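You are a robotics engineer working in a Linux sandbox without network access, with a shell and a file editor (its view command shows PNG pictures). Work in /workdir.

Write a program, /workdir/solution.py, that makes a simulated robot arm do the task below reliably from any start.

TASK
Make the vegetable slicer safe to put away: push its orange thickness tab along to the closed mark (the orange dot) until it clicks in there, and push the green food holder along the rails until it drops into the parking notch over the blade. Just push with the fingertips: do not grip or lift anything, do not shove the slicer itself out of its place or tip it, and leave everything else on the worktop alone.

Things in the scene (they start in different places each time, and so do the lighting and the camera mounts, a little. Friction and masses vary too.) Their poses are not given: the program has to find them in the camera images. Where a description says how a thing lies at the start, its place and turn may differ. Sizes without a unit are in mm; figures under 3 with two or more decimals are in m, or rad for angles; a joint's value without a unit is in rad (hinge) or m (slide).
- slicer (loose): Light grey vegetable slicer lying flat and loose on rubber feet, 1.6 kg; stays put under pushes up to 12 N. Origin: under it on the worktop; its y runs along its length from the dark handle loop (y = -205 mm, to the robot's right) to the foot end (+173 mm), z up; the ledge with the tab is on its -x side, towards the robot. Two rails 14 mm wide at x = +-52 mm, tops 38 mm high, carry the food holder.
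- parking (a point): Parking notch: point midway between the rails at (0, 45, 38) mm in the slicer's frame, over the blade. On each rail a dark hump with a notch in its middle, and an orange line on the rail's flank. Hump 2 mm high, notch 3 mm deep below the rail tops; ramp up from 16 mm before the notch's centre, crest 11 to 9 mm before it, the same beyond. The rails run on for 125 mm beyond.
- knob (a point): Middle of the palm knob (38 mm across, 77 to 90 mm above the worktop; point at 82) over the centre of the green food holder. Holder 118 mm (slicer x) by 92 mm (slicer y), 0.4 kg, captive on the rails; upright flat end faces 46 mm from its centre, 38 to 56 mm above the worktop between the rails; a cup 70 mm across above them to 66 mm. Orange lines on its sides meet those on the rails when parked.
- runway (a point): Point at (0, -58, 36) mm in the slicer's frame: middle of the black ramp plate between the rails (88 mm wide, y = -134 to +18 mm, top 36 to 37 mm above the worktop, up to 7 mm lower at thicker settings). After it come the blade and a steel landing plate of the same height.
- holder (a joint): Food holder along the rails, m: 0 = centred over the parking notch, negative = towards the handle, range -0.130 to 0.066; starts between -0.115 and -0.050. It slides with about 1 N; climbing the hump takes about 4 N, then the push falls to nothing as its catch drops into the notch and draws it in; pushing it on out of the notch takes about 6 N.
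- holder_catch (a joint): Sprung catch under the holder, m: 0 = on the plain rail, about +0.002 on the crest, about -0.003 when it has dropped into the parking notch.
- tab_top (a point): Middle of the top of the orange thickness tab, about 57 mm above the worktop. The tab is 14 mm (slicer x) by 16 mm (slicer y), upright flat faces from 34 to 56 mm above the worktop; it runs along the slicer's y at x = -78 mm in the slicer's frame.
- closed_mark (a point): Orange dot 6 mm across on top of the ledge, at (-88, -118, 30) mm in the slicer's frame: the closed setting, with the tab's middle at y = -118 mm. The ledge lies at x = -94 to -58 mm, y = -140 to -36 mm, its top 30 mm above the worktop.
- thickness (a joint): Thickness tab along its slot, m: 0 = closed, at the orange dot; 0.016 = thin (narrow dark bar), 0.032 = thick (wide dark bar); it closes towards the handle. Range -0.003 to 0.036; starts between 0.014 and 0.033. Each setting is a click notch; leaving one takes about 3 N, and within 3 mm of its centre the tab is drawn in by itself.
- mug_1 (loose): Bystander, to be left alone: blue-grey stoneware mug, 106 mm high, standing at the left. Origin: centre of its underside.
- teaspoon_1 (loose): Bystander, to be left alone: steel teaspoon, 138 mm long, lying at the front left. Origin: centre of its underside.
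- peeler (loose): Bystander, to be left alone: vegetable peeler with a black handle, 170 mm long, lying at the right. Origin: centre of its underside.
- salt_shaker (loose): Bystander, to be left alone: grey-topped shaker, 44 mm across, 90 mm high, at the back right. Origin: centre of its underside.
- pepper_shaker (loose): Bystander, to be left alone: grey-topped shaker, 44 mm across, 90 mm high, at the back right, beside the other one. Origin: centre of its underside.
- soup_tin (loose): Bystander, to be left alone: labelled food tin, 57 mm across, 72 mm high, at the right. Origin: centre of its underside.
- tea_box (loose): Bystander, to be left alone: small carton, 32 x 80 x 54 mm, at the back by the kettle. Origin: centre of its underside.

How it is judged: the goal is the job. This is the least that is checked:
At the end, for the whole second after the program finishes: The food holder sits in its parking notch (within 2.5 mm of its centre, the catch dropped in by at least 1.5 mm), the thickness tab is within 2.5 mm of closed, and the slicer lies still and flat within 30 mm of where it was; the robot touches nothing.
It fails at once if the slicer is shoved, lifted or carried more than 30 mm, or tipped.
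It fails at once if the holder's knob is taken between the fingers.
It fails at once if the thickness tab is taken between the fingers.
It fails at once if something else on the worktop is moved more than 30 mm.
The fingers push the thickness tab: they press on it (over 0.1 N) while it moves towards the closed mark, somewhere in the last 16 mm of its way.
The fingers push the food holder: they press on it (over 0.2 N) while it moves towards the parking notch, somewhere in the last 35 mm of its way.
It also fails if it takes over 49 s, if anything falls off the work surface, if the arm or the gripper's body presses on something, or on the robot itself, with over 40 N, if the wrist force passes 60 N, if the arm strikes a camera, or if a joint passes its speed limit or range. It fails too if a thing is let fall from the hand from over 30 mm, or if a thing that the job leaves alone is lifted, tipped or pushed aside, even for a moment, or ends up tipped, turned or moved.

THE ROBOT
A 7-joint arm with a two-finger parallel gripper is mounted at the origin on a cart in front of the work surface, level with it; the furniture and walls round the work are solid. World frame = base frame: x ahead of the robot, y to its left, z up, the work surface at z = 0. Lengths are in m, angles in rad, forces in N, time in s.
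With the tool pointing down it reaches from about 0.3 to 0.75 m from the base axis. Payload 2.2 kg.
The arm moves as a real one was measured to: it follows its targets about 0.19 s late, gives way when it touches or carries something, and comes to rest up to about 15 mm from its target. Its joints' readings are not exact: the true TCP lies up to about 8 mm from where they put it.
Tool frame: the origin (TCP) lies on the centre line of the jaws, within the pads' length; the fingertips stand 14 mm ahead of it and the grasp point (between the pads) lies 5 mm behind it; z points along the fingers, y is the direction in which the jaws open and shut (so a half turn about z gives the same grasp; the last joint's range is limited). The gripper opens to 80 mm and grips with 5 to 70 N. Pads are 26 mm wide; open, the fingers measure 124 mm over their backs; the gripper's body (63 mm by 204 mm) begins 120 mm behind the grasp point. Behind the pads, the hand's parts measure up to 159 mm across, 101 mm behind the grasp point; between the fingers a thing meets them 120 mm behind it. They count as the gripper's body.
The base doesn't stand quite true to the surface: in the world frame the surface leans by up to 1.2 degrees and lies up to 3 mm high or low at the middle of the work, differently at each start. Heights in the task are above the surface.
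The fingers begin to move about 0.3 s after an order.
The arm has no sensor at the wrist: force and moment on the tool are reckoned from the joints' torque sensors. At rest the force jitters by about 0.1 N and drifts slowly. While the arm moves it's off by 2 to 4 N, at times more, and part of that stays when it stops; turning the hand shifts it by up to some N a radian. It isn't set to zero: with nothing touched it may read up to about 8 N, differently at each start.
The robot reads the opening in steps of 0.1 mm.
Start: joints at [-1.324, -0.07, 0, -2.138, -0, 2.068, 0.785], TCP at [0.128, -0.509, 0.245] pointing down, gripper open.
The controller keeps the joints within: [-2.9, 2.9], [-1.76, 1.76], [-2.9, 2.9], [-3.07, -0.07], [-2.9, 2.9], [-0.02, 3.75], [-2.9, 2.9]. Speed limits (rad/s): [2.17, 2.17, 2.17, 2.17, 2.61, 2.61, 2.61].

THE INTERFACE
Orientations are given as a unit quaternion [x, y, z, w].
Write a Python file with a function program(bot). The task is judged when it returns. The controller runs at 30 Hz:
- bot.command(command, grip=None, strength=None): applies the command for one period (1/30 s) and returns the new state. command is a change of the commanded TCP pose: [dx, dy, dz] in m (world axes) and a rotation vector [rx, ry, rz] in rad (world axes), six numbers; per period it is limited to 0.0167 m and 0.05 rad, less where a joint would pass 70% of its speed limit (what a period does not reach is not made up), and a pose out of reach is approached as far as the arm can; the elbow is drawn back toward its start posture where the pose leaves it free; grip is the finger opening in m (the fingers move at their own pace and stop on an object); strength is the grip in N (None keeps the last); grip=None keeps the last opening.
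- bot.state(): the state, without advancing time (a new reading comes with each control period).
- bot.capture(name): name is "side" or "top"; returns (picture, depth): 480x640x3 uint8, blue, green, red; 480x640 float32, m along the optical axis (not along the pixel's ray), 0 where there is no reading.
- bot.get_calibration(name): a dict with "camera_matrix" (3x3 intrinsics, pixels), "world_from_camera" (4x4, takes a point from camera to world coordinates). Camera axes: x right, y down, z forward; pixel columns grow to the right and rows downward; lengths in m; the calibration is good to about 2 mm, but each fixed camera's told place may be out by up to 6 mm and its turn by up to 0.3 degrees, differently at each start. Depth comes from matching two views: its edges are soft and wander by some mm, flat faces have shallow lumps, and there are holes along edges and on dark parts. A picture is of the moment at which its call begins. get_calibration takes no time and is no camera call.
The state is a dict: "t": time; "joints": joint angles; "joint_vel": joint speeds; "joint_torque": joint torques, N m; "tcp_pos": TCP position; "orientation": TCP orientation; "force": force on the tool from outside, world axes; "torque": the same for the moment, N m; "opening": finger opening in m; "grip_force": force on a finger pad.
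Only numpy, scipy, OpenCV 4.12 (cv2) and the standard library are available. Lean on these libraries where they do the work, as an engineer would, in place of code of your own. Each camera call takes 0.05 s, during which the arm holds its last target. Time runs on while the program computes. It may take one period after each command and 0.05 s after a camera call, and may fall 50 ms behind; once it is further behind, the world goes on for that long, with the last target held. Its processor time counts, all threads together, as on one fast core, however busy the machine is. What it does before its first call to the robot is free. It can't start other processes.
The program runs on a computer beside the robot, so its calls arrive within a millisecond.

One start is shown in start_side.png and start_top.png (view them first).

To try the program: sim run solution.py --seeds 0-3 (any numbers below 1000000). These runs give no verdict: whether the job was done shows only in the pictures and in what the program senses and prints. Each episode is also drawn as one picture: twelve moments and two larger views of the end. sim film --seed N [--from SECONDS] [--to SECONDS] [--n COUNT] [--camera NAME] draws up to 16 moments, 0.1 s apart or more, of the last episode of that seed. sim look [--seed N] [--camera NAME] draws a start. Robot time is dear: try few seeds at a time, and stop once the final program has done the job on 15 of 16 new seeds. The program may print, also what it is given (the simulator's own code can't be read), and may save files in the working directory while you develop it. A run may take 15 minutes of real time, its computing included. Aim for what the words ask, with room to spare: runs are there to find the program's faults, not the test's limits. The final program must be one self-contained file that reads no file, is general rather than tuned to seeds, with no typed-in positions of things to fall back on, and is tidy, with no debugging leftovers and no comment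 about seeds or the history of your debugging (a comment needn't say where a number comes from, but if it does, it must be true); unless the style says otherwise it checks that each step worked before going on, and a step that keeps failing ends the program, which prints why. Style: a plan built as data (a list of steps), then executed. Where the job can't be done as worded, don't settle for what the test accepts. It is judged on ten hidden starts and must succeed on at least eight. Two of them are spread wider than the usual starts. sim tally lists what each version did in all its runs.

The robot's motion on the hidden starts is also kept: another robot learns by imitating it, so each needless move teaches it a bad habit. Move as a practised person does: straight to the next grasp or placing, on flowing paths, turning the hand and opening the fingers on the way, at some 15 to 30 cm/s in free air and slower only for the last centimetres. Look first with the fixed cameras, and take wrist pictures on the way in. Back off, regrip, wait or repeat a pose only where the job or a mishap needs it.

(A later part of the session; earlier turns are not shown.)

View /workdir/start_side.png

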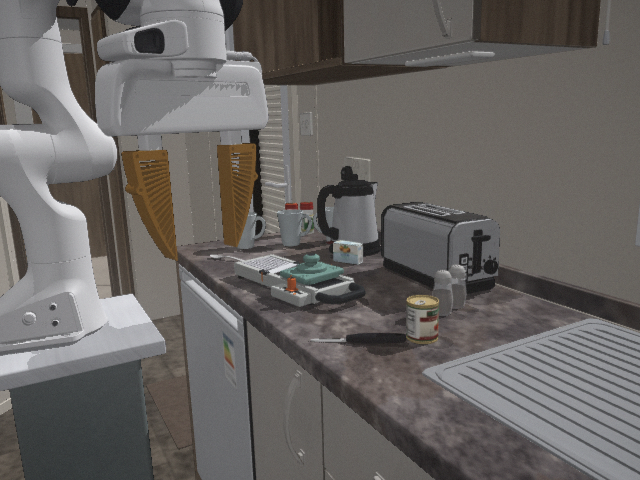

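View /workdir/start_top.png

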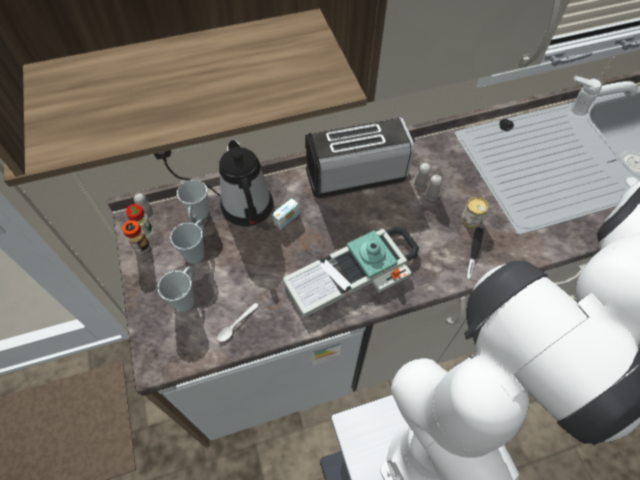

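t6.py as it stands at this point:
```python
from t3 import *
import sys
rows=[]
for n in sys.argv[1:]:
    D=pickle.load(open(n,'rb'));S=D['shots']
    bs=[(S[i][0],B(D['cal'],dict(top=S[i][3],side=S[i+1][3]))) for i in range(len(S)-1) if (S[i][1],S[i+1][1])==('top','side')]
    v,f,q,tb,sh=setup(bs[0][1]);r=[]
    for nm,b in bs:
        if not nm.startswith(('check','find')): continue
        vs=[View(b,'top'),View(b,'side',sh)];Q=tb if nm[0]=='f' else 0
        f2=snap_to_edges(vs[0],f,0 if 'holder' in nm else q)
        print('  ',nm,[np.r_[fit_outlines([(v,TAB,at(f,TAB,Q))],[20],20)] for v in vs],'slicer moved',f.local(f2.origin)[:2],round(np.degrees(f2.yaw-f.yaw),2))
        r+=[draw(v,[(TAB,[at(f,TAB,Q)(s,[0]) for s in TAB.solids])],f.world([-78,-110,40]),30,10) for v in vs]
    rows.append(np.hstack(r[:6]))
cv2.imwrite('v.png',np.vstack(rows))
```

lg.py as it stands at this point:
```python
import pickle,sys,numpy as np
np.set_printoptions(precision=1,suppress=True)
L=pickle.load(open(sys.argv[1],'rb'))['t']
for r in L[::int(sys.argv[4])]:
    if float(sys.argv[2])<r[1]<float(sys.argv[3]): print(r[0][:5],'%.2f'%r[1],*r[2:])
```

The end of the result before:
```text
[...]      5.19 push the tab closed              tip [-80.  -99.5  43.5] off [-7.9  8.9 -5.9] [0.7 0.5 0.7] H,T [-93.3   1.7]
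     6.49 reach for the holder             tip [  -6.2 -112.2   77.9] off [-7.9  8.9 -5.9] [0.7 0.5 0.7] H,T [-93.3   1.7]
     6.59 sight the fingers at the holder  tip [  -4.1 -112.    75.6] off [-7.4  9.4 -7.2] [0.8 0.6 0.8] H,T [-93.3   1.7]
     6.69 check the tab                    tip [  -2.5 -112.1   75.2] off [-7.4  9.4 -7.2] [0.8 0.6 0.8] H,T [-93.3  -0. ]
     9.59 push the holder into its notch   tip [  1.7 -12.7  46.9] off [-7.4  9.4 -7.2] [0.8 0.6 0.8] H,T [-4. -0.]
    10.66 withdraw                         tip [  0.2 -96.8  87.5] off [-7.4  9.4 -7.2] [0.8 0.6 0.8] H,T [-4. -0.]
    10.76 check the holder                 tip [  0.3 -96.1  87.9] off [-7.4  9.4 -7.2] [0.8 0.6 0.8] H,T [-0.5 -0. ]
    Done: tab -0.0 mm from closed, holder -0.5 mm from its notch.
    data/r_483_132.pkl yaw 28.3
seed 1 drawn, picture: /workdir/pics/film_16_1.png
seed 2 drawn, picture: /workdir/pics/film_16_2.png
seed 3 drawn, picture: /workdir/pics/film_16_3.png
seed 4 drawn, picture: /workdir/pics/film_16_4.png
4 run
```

```bash
cd /workdir; python3 t6.py data/r_*; python3 lg.py data/r_553_180.pkl 3.3 11.5 2
```

View /workdir/v.png

View /workdir/pics/film_16_1.png

```text
[478.    6.9  -0.3] 18.2 -109.6 [0.5] 22.4 [1.1] [-0.4  2.6  6.4] [0.4 0.4] 0.117 0.023
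   find the slicer [array([0. , 1.1]), array([-0.3,  0.7])] slicer moved [ 0.1 -0. ] 0.03
   check the tab [array([ 0., 20.]), array([0.1, 0.7])] slicer moved [-0.5 -0.2] -0.26
   check the holder [array([ 0., 20.]), array([0.1, 0.7])] slicer moved [-0.6 -0.3] -0.21
[483.3 132.5   0.2] 28.3 -93.3 [0.5] 16.9 [1.4] [-6.7  2.2 -2.8] [0.5 0.5] 0.109 0.021
   find the slicer [array([-0. ,  1.4]), array([-1. ,  0.7])] slicer moved [-0.1 -0. ] -0.01
   check the tab [array([0.1, 1. ]), array([-0. ,  0.8])] slicer moved [-0.7 -0.4] -0.33
   check the holder [array([0.1, 1. ]), array([0.1, 0.8])] slicer moved [-0.4 -0.6] -0.09
[545.9  85.    0.5] 0.5 -76.1 [0.4] 27.5 [0.8] [ 4.2 -3.4 -4.1] [0.4 0.3] 0.107 0.022
   find the slicer [array([0. , 0.8]), array([0.1, 1.3])] slicer moved [-0.  0.] 0.01
   check the tab [array([-0.5,  0.9]), array([-0.1,  1.3])] slicer moved [-0.1  0.1] -0.03
   check the holder [array([-0.5,  0.9]), array([-0. ,  1.3])] slicer moved [ 0.  -0.1] 0.04
[553.6 180.3   0.3] 6.9 -94.2 [0.4] 22.8 [0.8] [-12.1   7.3   4.8] [0.5 0.4] 0.1 0.022
   find the slicer [array([0. , 0.8]), array([0. , 1.2])] slicer moved [ 0. -0.] 0.01
   check the tab [array([-1.7,  0.9]), array([-1.8,  1.1])] slicer moved [-0.6 -0.4] -0.26
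   check the holder [array([1.3, 0.9]), array([1.3, 1.1])] slicer moved [-0.1 -0.3] -0.04
reach 3.34 [-84.6 -63.5  80.1] [-110.5  -83.6   94.5] [ 1.6  0.4 -0.6] [ 2.1  1.4 -2.5]
reach 3.41 [-82.5 -60.7  78.4] [-103.6  -74.    90.5] [ 1.9  0.3 -0.7] [ 3.3  2.3 -1.3]
reach 3.48 [-82.  -60.1  78. ] [-97.9 -66.2  86.6] [ 2.3  0.1 -0.9] [ 3.8  3.5 -1.2]
reach 3.54 [-82.  -60.1  78. ] [-93.5 -60.7  82.9] [ 2.9 -0.4 -1.2] [ 2.7  2.3 -3.7]
reach 3.61 [-82.  -60.1  78. ] [-90.5 -57.8  79.9] [ 3.8 -1.3 -1.3] [ 2.7  2.3 -3. ]
reach 3.67 [-82.  -60.1  78. ] [-88.2 -57.2  77.8] [ 4.8 -2.3 -1.3] [ 1.3  2.2 -2.9]
reach 3.74 [-82.  -60.1  78. ] [-86.4 -58.   76.5] [ 5.7 -3.1 -1. ] [ 2.5  2.6 -3.1]
reach 3.81 [-82.  -60.1  78. ] [-84.7 -59.6  76.1] [ 6.4 -3.6 -0.6] [ 1.1  3.3 -3.2]
reach 3.88 [-82.  -60.1  78. ] [-83.1 -61.2  76.1] [ 6.8 -3.7 -0.2] [ 1.5  1.9 -1.6]
reach 3.94 [-82.  -60.1  78. ] [-81.6 -62.5  76.4] [ 7.  -3.4  0.2] [ 3.   1.6 -0.6]
reach 4.01 [-82.  -60.1  78. ] [-80.5 -63.4  76.8] [ 6.8 -2.9  0.5] [ 1.   1.9 -2.3]
push  4.17 [-89.5 -48.5  76.2] [-87.  -50.4  76.2] [ 6.4 -2.2  0.6] [ 2.1  2.3 -2.6]
push  4.24 [-88.  -52.4  74.3] [-86.9 -50.   76.1] [ 5.8 -1.6  0.8] [ 2.   1.9 -3.1]
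push  4.31 [-85.5 -58.7  70.4] [-86.9 -50.4  75.9] [ 5.3 -1.3  0.8] [ 2.   2.7 -3.1]
push  4.38 [-83.  -65.1  63.7] [-87.  -52.   75.5] [ 5.1 -1.2  0.8] [ 0.8  2.7 -2.8]
push  4.44 [-82.  -67.6  56. ] [-87.  -55.3  74.3] [ 5.1 -1.2  0.7] [ 2.5  1.7 -1.7]
push  4.51 [-82.  -67.8  49.6] [-86.7 -60.   71.6] [ 5.1 -1.2  0.5] [ 2.1  1.3 -2.6]
push  4.58 [-82.  -68.5  44.9] [-86.  -64.6  66.9] [ 5.2 -1.1  0.3] [ 3.3  1.4 -0.3]
push  4.64 [-82.  -71.3  43. ] [-85.5 -67.9  60.7] [ 5.3 -1.  -0.1] [ 2.5  0.6 -0.5]
push  4.71 [-82.  -74.9  43. ] [-85.3 -69.9  54. ] [ 5.6 -0.7 -0.5] [ 3.6  2.1 -4. ]
push  4.78 [-82.  -78.6  43. ] [-85.5 -71.2  48.1] [ 5.9 -0.5 -0.7] [ 2.7  2.4 -1.2]
push  4.84 [-82.  -81.8  43. ] [-85.7 -72.9  44.1] [ 6.3 -0.4 -0.7] [ 3.   1.3 -1. ]
push  4.91 [-82.  -84.1  43. ] [-85.4 -75.3  41.9] [ 6.8 -0.3 -0.5] [ 1.1  1.7 -2.3]
push  4.97 [-82.  -86.1  43. ] [-84.9 -77.6  41.5] [ 7.2 -0.4 -0.2] [ 1.8  3.1 -1.6]
push  5.04 [-82. -88.  43.] [-83.9 -79.4  41.9] [ 7.6 -0.6  0.1] [ 2.2  3.9 -1.2]
push  5.11 [-82.  -89.8  43. ] [-82.7 -82.   42.4] [ 7.8 -0.9  0.3] [ 1.9  4.1 -0.3]
push  5.17 [-82.  -91.6  43. ] [-81.8 -83.7  42.8] [ 7.9 -1.1  0.3] [0.7 6.8 0.2]
push  5.24 [-82.  -93.3  43. ] [-81.5 -83.9  42.9] [ 7.8 -1.6  0.4] [0.8 7.4 0.2]
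push  5.31 [-82. -95.  43.] [-81.5 -84.2  42.8] [ 7.8 -2.3  0.4] [0.3 8.3 1. ]
push  5.38 [-82.  -96.7  43. ] [-81.4 -84.6  42.7] [ 7.7 -3.3  0.4] [-0.3  7.9  2. ]
push  5.44 [-82.  -98.4  43. ] [-81.4 -85.7  42.7] [ 7.6 -4.5  0.5] [-1.   5.8  2.3]
push  5.51 [ -82.  -100.1   43. ] [-81.1 -88.   42.6] [ 7.5 -5.8  0.5] [0.3 6.  0.3]
push  5.58 [ -82.  -101.2   43. ] [-80.9 -91.8  42.6] [ 7.3 -6.9  0.6] [-0.1  4.7  1. ]
push  5.64 [ -82.  -101.2   43. ] [-80.6 -96.3  42.6] [ 7.1 -7.7  0.7] [ 1.2  3.3 -1.2]
push  5.71 [ -82.  -101.2   43. ] [ -80.5 -100.8   42.6] [ 6.8 -7.9  0.8] [ 1.9  4.7 -2. ]
reach 5.78 [ -75.9 -107.5   43.7] [ -80.5 -102.    42.5] [0. 0. 0.] [ 1.7  5.7 -0.1]
reach 5.84 [ -77.6 -103.2   44.4] [ -80.5 -102.3   42.5] [0.1 0.1 0. ] [1.3 5.2 0. ]
reach 5.91 [-79.7 -97.8  49.3] [ -80.5 -101.7   42.4] [ 0.4 -0.   0.1] [ 1.2  4.5 -0.3]
reach 5.97 [-80.5 -95.8  59.3] [ -80.  -101.    42.4] [ 0.6 -0.2  0.3] [-0.6  2.1 -2. ]
reach 6.04 [-75.4 -96.9  68. ] [ -78.4 -100.2   43.5] [ 0.7 -0.3  0.5] [ 3.2  1.2 -2.8]
reach 6.11 [-65.9 -99.1  72.2] [-76.5 -99.5  46.9] [ 0.7 -0.3  0.8] [ 0.8  2.2 -4.9]
reach 6.17 [ -55.7 -101.3   74.5] [-73.1 -99.4  53.1] [ 0.6 -0.3  1.2] [ 1.5  2.  -2.7]
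reach 6.24 [ -45.4 -103.6   76. ] [ -67.9 -100.4   60.3] [ 0.5 -0.2  1.4] [ 1.4  1.9 -1.2]
reach 6.31 [ -35.  -105.9   76.9] [ -61.8 -102.3   66.9] [ 0.5 -0.2  1.6] [ 1.3  1.1 -2.1]
reach 6.38 [ -24.6 -108.3   77.5] [ -54.6 -104.7   72.2] [ 0.5 -0.1  1.6] [ 0.2  1.3 -1.6]
reach 6.44 [ -14.4 -110.5   77.8] [ -46.6 -107.3   76.2] [ 0.5 -0.   1.6] [ 2.2  2.1 -0.4]
reach 6.51 [  -6.6 -112.3   78. ] [ -38.4 -110.1   79.5] [0.6 0.1 1.6] [ 2.   1.3 -1.2]
reach 6.58 [  -1.8 -113.4   78. ] [ -30.1 -112.6   81.9] [0.7 0.2 1.5] [ 2.2  1.8 -2. ]
reach 6.64 [  -0.1 -113.7   78. ] [ -22.3 -114.8   83.1] [1.  0.4 1.2] [ 2.6  2.7 -0.7]
reach 6.71 [   0.  -113.8   78. ] [ -16.1 -116.4   83.2] [1.5 0.8 0.8] [ 0.7  2.2 -1. ]
reach 6.78 [   0.  -113.8   78. ] [ -11.8 -117.3   82.3] [2.3 1.4 0.1] [ 2.1  1.9 -0.7]
reach 6.84 [   0.  -113.8   78. ] [  -9.3 -117.4   81. ] [ 3.4  2.2 -0.6] [ 2.1  2.7 -2.5]
reach 6.91 [   0.  -113.8   78. ] [  -7.7 -117.    79.5] [ 4.6  3.  -1.1] [ 1.8  1.3 -2. ]
reach 6.97 [   0.  -113.8   78. ] [  -6.5 -116.2   78.3] [ 5.8  3.7 -1.4] [ 3.2  1.9 -0.5]
reach 7.04 [   0.  -113.8   78. ] [  -5.4 -115.2   77.5] [ 6.9  4.1 -1.4] [ 2.4  0.7 -2.2]
reach 7.11 [   0.  -113.8   78. ] [  -4.1 -114.1   77. ] [ 7.9  4.4 -1.3] [ 0.5  1.4 -1.4]
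push  7.38 [   0.3 -113.7   76.2] [   0.8 -112.4   75.6] [ 8.6  4.4 -1.1] [ 1.2  0.4 -0.1]
push  7.44 [   0.2 -113.8   73.1] [   1.2 -112.5   75.6] [ 8.5  4.1 -0.9] [-0.1  1.4 -1.4]
push  7.51 [   0.1 -113.8   66.9] [   1.3 -112.7   75.4] [ 8.3  3.9 -0.7] [ 0.1  1.6 -0.4]
push  7.58 [   0.  -113.9   58.5] [   1.1 -113.    74.4] [ 8.2  3.8 -0.7] [0.7 1.6 0.3]
push  7.64 [   0.  -113.8   51.8] [   1.4 -113.2   72. ] [ 8.1  3.8 -0.9] [3.2 0.4 0.5]
push  7.71 [   0.  -113.    46.9] [   2.1 -113.3   67.5] [ 8.   3.7 -1.1] [2.3 1.9 0.4]
push  7.78 [  -0.  -110.2   45. ] [   2.6 -113.2   61.4] [ 7.9  3.7 -1.3] [ 2.   1.7 -0.4]
push  7.84 [   0.  -106.6   45. ] [   2.8 -112.8   54.6] [ 7.6  3.7 -1.6] [ 2.1  2.3 -2.1]
push  7.91 [   0.  -102.9   45. ] [   2.7 -111.5   48.5] [ 7.3  3.7 -1.6] [ 0.6  0.9 -2.2]
push  7.97 [ -0.  -99.2  45. ] [   2.5 -109.2   44.2] [ 7.   3.8 -1.4] [ 3.3  0.7 -1. ]
push  8.04 [ -0.  -95.6  45. ] [   2.4 -106.    42. ] [ 6.7  3.8 -1. ] [ 0.9  0.5 -0.6]
push  8.11 [ -0.  -91.9  45. ] [   2.4 -102.5   41.5] [ 6.4  3.9 -0.5] [ 1.9 -2.2 -0.9]
push  8.18 [  0.  -88.2  45. ] [   2.5 -100.7   41.4] [ 6.1  3.9 -0. ] [ 2.7 -2.2 -0.1]
push  8.24 [ -0.  -84.6  45. ] [  2.5 -99.2  41.4] [5.9 4.2 0.4] [ 0.9 -1.1 -1. ]
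push  8.31 [ -0.  -80.9  45. ] [  2.5 -97.4  41.4] [5.6 4.7 0.8] [ 1.3 -3.8 -0.6]
push  8.38 [  0.  -77.2  45. ] [  2.5 -95.1  41.4] [5.3 5.4 1.2] [ 1.2 -3.5  0.5]
push  8.44 [ -0.  -73.6  45. ] [  2.5 -92.2  41.4] [5.  6.2 1.6] [ 1.7 -3.1 -2. ]
push  8.51 [ -0.  -69.9  45. ] [  2.5 -88.7  41.5] [4.8 7.1 2. ] [ 1.8 -3.5 -1.1]
push  8.57 [  0.  -66.2  45. ] [  2.5 -84.9  41.5] [4.5 8.  2.4] [ 2.2 -4.7 -2.4]
push  8.64 [  0.  -62.6  45. ] [  2.5 -80.8  41.5] [4.2 8.8 2.8] [ 1.3 -4.5 -1.8]
push  8.71 [ -0.  -58.9  45. ] [  2.5 -76.5  41.8] [3.9 9.6 3.2] [ 2.3 -3.9 -0.8]
push  8.78 [ -0.  -55.3  45. ] [  2.5 -72.1  42.1] [ 3.6 10.4  3.5] [ 2.3 -2.9 -1.5]
push  8.84 [ -0.  -51.7  45. ] [  2.4 -67.6  42.5] [ 3.4 11.   3.8] [ 2.2 -4.6  0.1]
push  8.91 [ -0.  -48.1  45. ] [  2.4 -63.2  42.9] [ 3.1 11.6  4.1] [ 1.4 -4.9 -1.4]
push  8.97 [ -0.  -44.6  45. ] [  2.3 -58.8  43.3] [ 2.8 12.1  4.3] [ 2.3 -2.2 -1.5]
push  9.04 [  0.  -41.1  45. ] [  2.2 -54.5  43.6] [ 2.6 12.5  4.5] [ 3.1 -3.6 -2.2]
push  9.11 [ -0.  -37.7  45. ] [  2.1 -50.3  44. ] [ 2.3 12.8  4.7] [ 0.4 -4.8 -0.7]
push  9.18 [ -0.  -34.4  45. ] [  2.  -46.3  44.3] [ 2.1 13.1  4.8] [ 3.  -3.7 -1.1]
push  9.24 [ -0.  -31.3  45. ] [  1.9 -42.4  44.5] [ 1.8 13.3  4.8] [ 3.2 -2.8 -1.7]
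push  9.31 [  0.  -28.7  45. ] [  1.8 -38.6  44.7] [ 1.6 13.4  4.9] [ 2.5 -2.1 -1.3]
push  9.38 [ -0.  -26.6  45. ] [  1.7 -35.1  44.9] [ 1.4 13.6  4.9] [ 2.2 -4.4 -1.4]
push  9.44 [  0.  -24.6  45. ] [  1.6 -31.7  45.1] [ 1.1 13.6  4.9] [ 3.3 -4.3 -0.4]
push  9.51 [  0.  -22.8  45. ] [  1.5 -28.8  45.2] [ 0.9 13.6  4.9] [ 3.  -2.2  0.4]
push  9.57 [  0.  -20.9  45. ] [  1.4 -26.1  45.4] [ 0.7 13.5  4.9] [ 3.6 -1.5 -0.2]
push  9.64 [ -0.  -19.2  45. ] [  1.3 -23.6  45.5] [ 0.4 13.4  4.8] [ 2.7 -2.2 -0.6]
push  9.71 [ -0.  -17.4  45. ] [  1.3 -22.5  45.6] [ 0.2 13.2  4.7] [ 4.  -3.1 -0.3]
push  9.78 [ -0.  -15.7  45. ] [  1.2 -22.   45.6] [ 0.  13.2  4.6] [ 1.6 -3.8  0. ]
push  9.84 [  0. -14.  45.] [  1.2 -21.6  45.6] [-0.2 13.4  4.5] [ 1.9 -4.4 -0.6]
push  9.91 [ -0.  -12.4  45. ] [  1.2 -21.3  45.6] [-0.4 13.9  4.4] [ 1.2 -4.9 -1.2]
push  9.97 [ -0.  -10.7  45. ] [  1.2 -20.9  45.6] [-0.6 14.6  4.3] [ 1.8 -6.2 -2.1]
push  10.04 [ 0.  -9.1 45. ] [  1.2 -20.3  45.7] [-0.8 15.6  4.2] [ 2.9 -6.9 -0.6]
push  10.11 [ 0.  -8.7 45. ] [  1.2 -19.4  45.7] [-1.  16.7  4.1] [ 3.1 -6.8 -0.3]
push  10.18 [ 0.  -8.7 45. ] [  1.1 -17.4  45.8] [-1.2 18.   3.9] [ 5.2 -7.4 -0.4]
push  10.24 [ 0.  -8.7 45. ] [  1.  -16.1  45.9] [-1.4 19.3  3.8] [ 3.4 -4.9 -1.6]
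push  10.31 [ 0.  -8.7 45. ] [  0.8 -13.1  46. ] [-1.6 20.4  3.6] [ 3.6 -0.3 -0.4]
withd 10.38 [-1.6 10.2 48.4] [-0.  -7.8 46. ] [ 0. -0.  0.] [ 4.2 -7.7 -0.1]
withd 10.44 [-1.3  5.5 48.4] [-0.2 -5.2 46.2] [ 0.  -0.2  0. ] [ 4.3 -4.7  0.6]
withd 10.51 [-0.9 -2.2 49.1] [-0.2 -5.3 46.2] [ 0.1 -0.2  0.1] [4.4 0.2 1. ]
withd 10.57 [ -0.5 -12.7  51.1] [-0.2 -5.3 46.2] [-0.   0.4  0.3] [ 3.6  1.3 -0.2]
withd 10.64 [ -0.1 -23.9  54.5] [-0.  -6.3 46.1] [-0.1  0.8  0.5] [ 1.6  2.2 -1.3]
withd 10.71 [  0.2 -35.4  58.9] [ 0.5 -9.4 46.3] [-0.1  0.9  0.6] [ 2.   2.1 -1.4]
withd 10.78 [  0.5 -47.6  64.5] [  1.8 -15.6  47.1] [-0.1  0.9  0.7] [0.8 3.2 0.1]
withd 10.84 [  0.6 -60.4  71.1] [  3.9 -25.   49.2] [-0.2  0.9  0.9] [ 2.4  3.3 -2.3]
withd 10.91 [  0.7 -72.5  78. ] [  5.9 -37.2  52.7] [-0.3  0.9  1. ] [ 0.3  3.1 -3.2]
withd 10.97 [  0.8 -81.7  83.6] [  7.2 -51.1  57.8] [-0.4  0.9  1.2] [ 2.5  2.4 -0.9]
withd 11.04 [  0.8 -88.1  87.7] [  7.8 -65.3  64.1] [-0.5  0.9  1.3] [ 1.9  2.1 -3. ]
withd 11.11 [  0.8 -91.9  90.2] [  8.  -78.2  71. ] [-0.7  1.1  1.5] [ 2.3  0.5 -2.8]
withd 11.18 [  0.8 -93.1  91. ] [  7.8 -88.4  77.6] [-1.   1.5  1.8] [2.  1.3 0. ]
withd 11.24 [  0.8 -93.1  91. ] [  7.5 -95.   83.2] [-1.6  2.2  2.1] [ 1.5  0.2 -2.1]
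withd 11.31 [  0.8 -93.1  91. ] [  7.2 -97.9  87. ] [-2.4  3.6  2.4] [ 2.2  0.3 -1.1]
withd 11.38 [  0.8 -93.1  91. ] [  7.  -98.   89.3] [-3.5  5.1  2.5] [ 3.3  1.9 -1.3]
withd 11.44 [  0.8 -93.1  91. ] [  6.7 -97.1  90.1] [-4.7  6.4  2.6] [ 1.8  0.4 -1.5]
```

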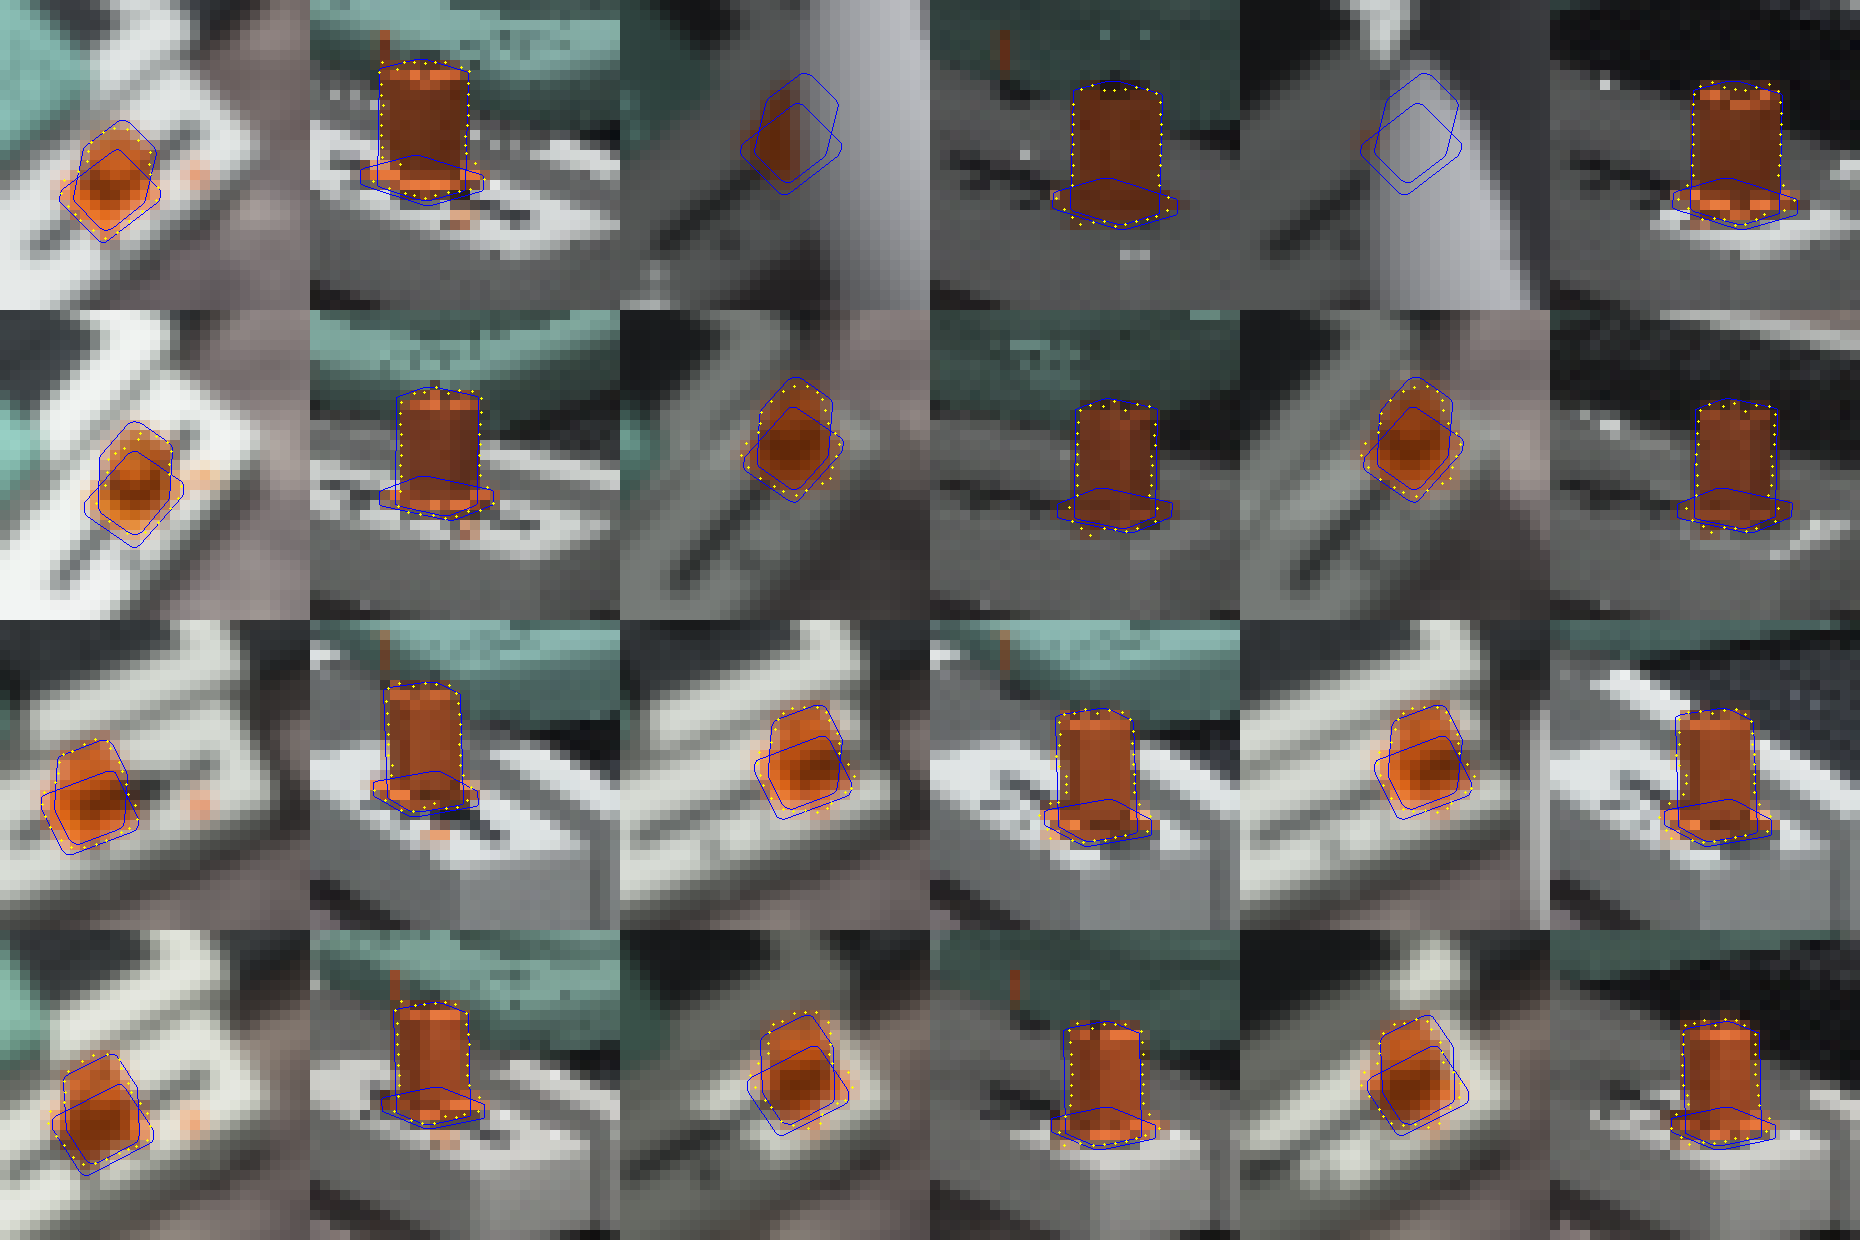

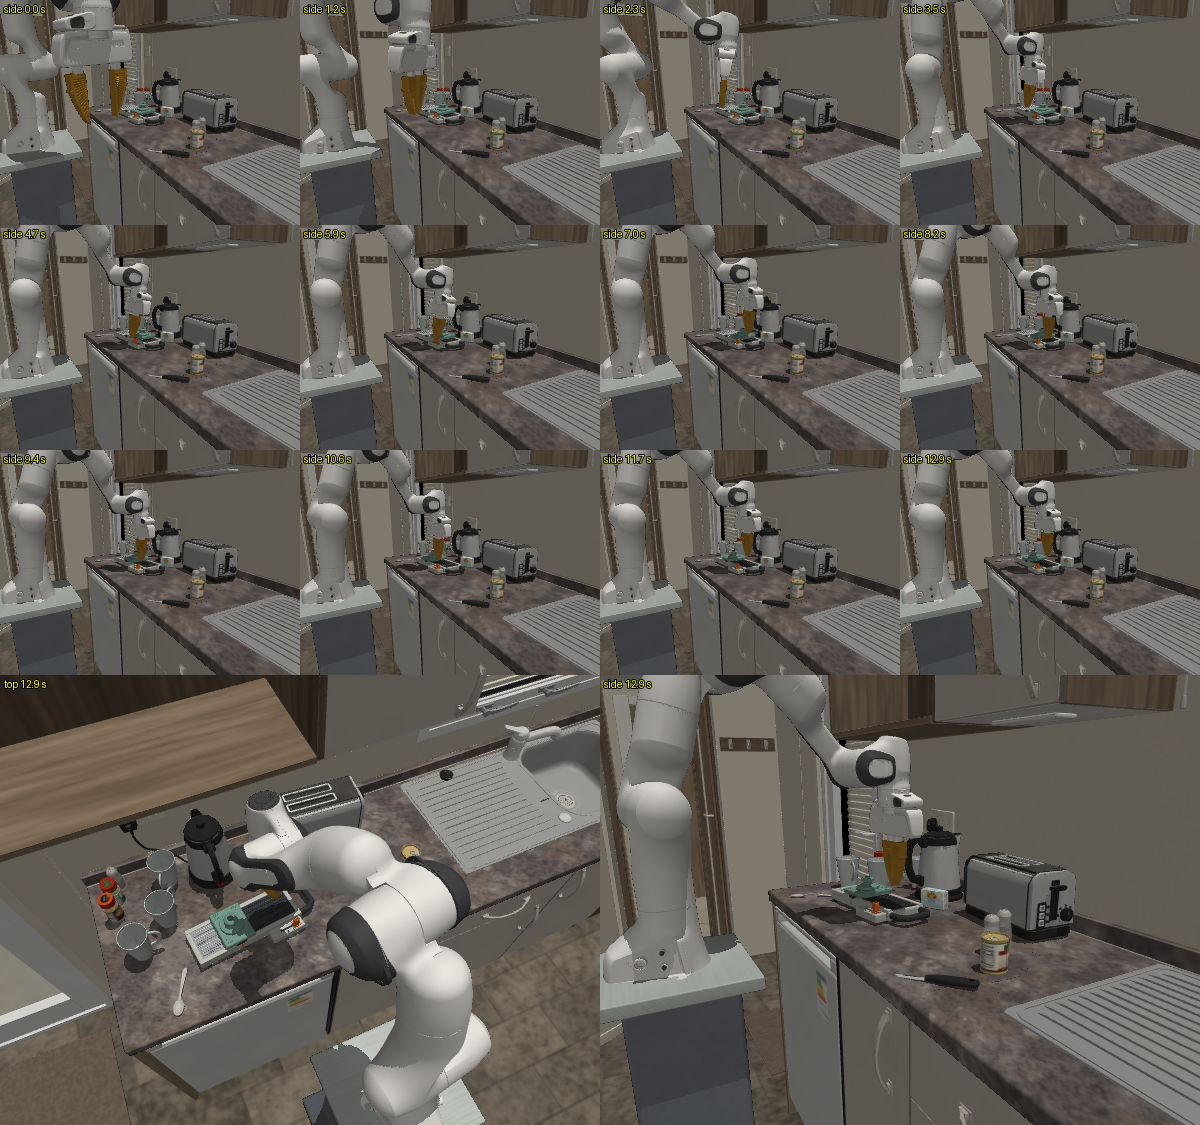

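```bash
cd /workdir; cat >> dbg_tail.py <<'E'
    r=[]
    for i in range(NW):
        j.setting[TAB]=0;vs=j.views();row=[]
        for v in vs:
            j.setting[TAB]=0;d=j.measure(TAB,[v]);row.append(j.setting[TAB] if d<5 else np.nan)
        j.measure(HOLDER,vs);r.append(row+[j.setting[HOLDER]])
    np.set_printoptions(linewidth=200);print(np.round(r,1).T)
NW=14
E
cat solution.py dbg_tail.py > dbg.py; sim run dbg.py --seeds 1-2 | grep -v ' tip '
```

```text
seed 1: ran (14.27 s, 0.14 s of it while the program computed)
  peaks (forces smoothed over 0.04 s; joint_speed as a share of its limit): {'wrist_N': 8.37, 'joint_speed': 0.24}
  printed:
    Done: tab -1.8 mm from closed, holder +0.4 mm from its notch.
    data/r_553_180.pkl yaw 6.9
    [[1.3 1.3 1.3 1.3 1.3 1.3 1.3 1.3 1.3 1.3 1.3 1.3 1.3 1.3]
     [1.1 1.2 1.3 1.2 1.3 1.3 1.2 1.3 1.3 1.3 1.2 1.3 1.3 1.2]
     [0.4 0.4 0.4 0.4 0.3 0.4 0.5 0.4 0.4 0.4 0.4 0.4 0.4 0.4]]
seed 2: ran (13.27 s, 0.13 s of it while the program computed)
  peaks (forces smoothed over 0.04 s; joint_speed as a share of its limit): {'wrist_N': 8.19, 'joint_speed': 0.23}
  printed:
    Done: tab -0.3 mm from closed, holder -0.0 mm from its notch.
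    data/r_545_85.pkl yaw 0.5
    [[-0.5 -0.5 -0.4 -0.3 -0.5 -0.3 -0.3 -0.5 -0.6 -0.3 -0.5 -0.5 -0.5 -0.5]
     [ 0.  -0.1  0.  -0.  -0.  -0.   0.  -0.  -0.  -0.1  0.   0.  -0.  -0. ]
     [-0.  -0.  -0.   0.  -0.1 -0.1 -0.  -0.  -0.1  0.   0.   0.   0.   0. ]]
seed 1 drawn, picture: /workdir/pics/film_18_1.png
seed 2 drawn, picture: /workdir/pics/film_18_2.png
2 run
```

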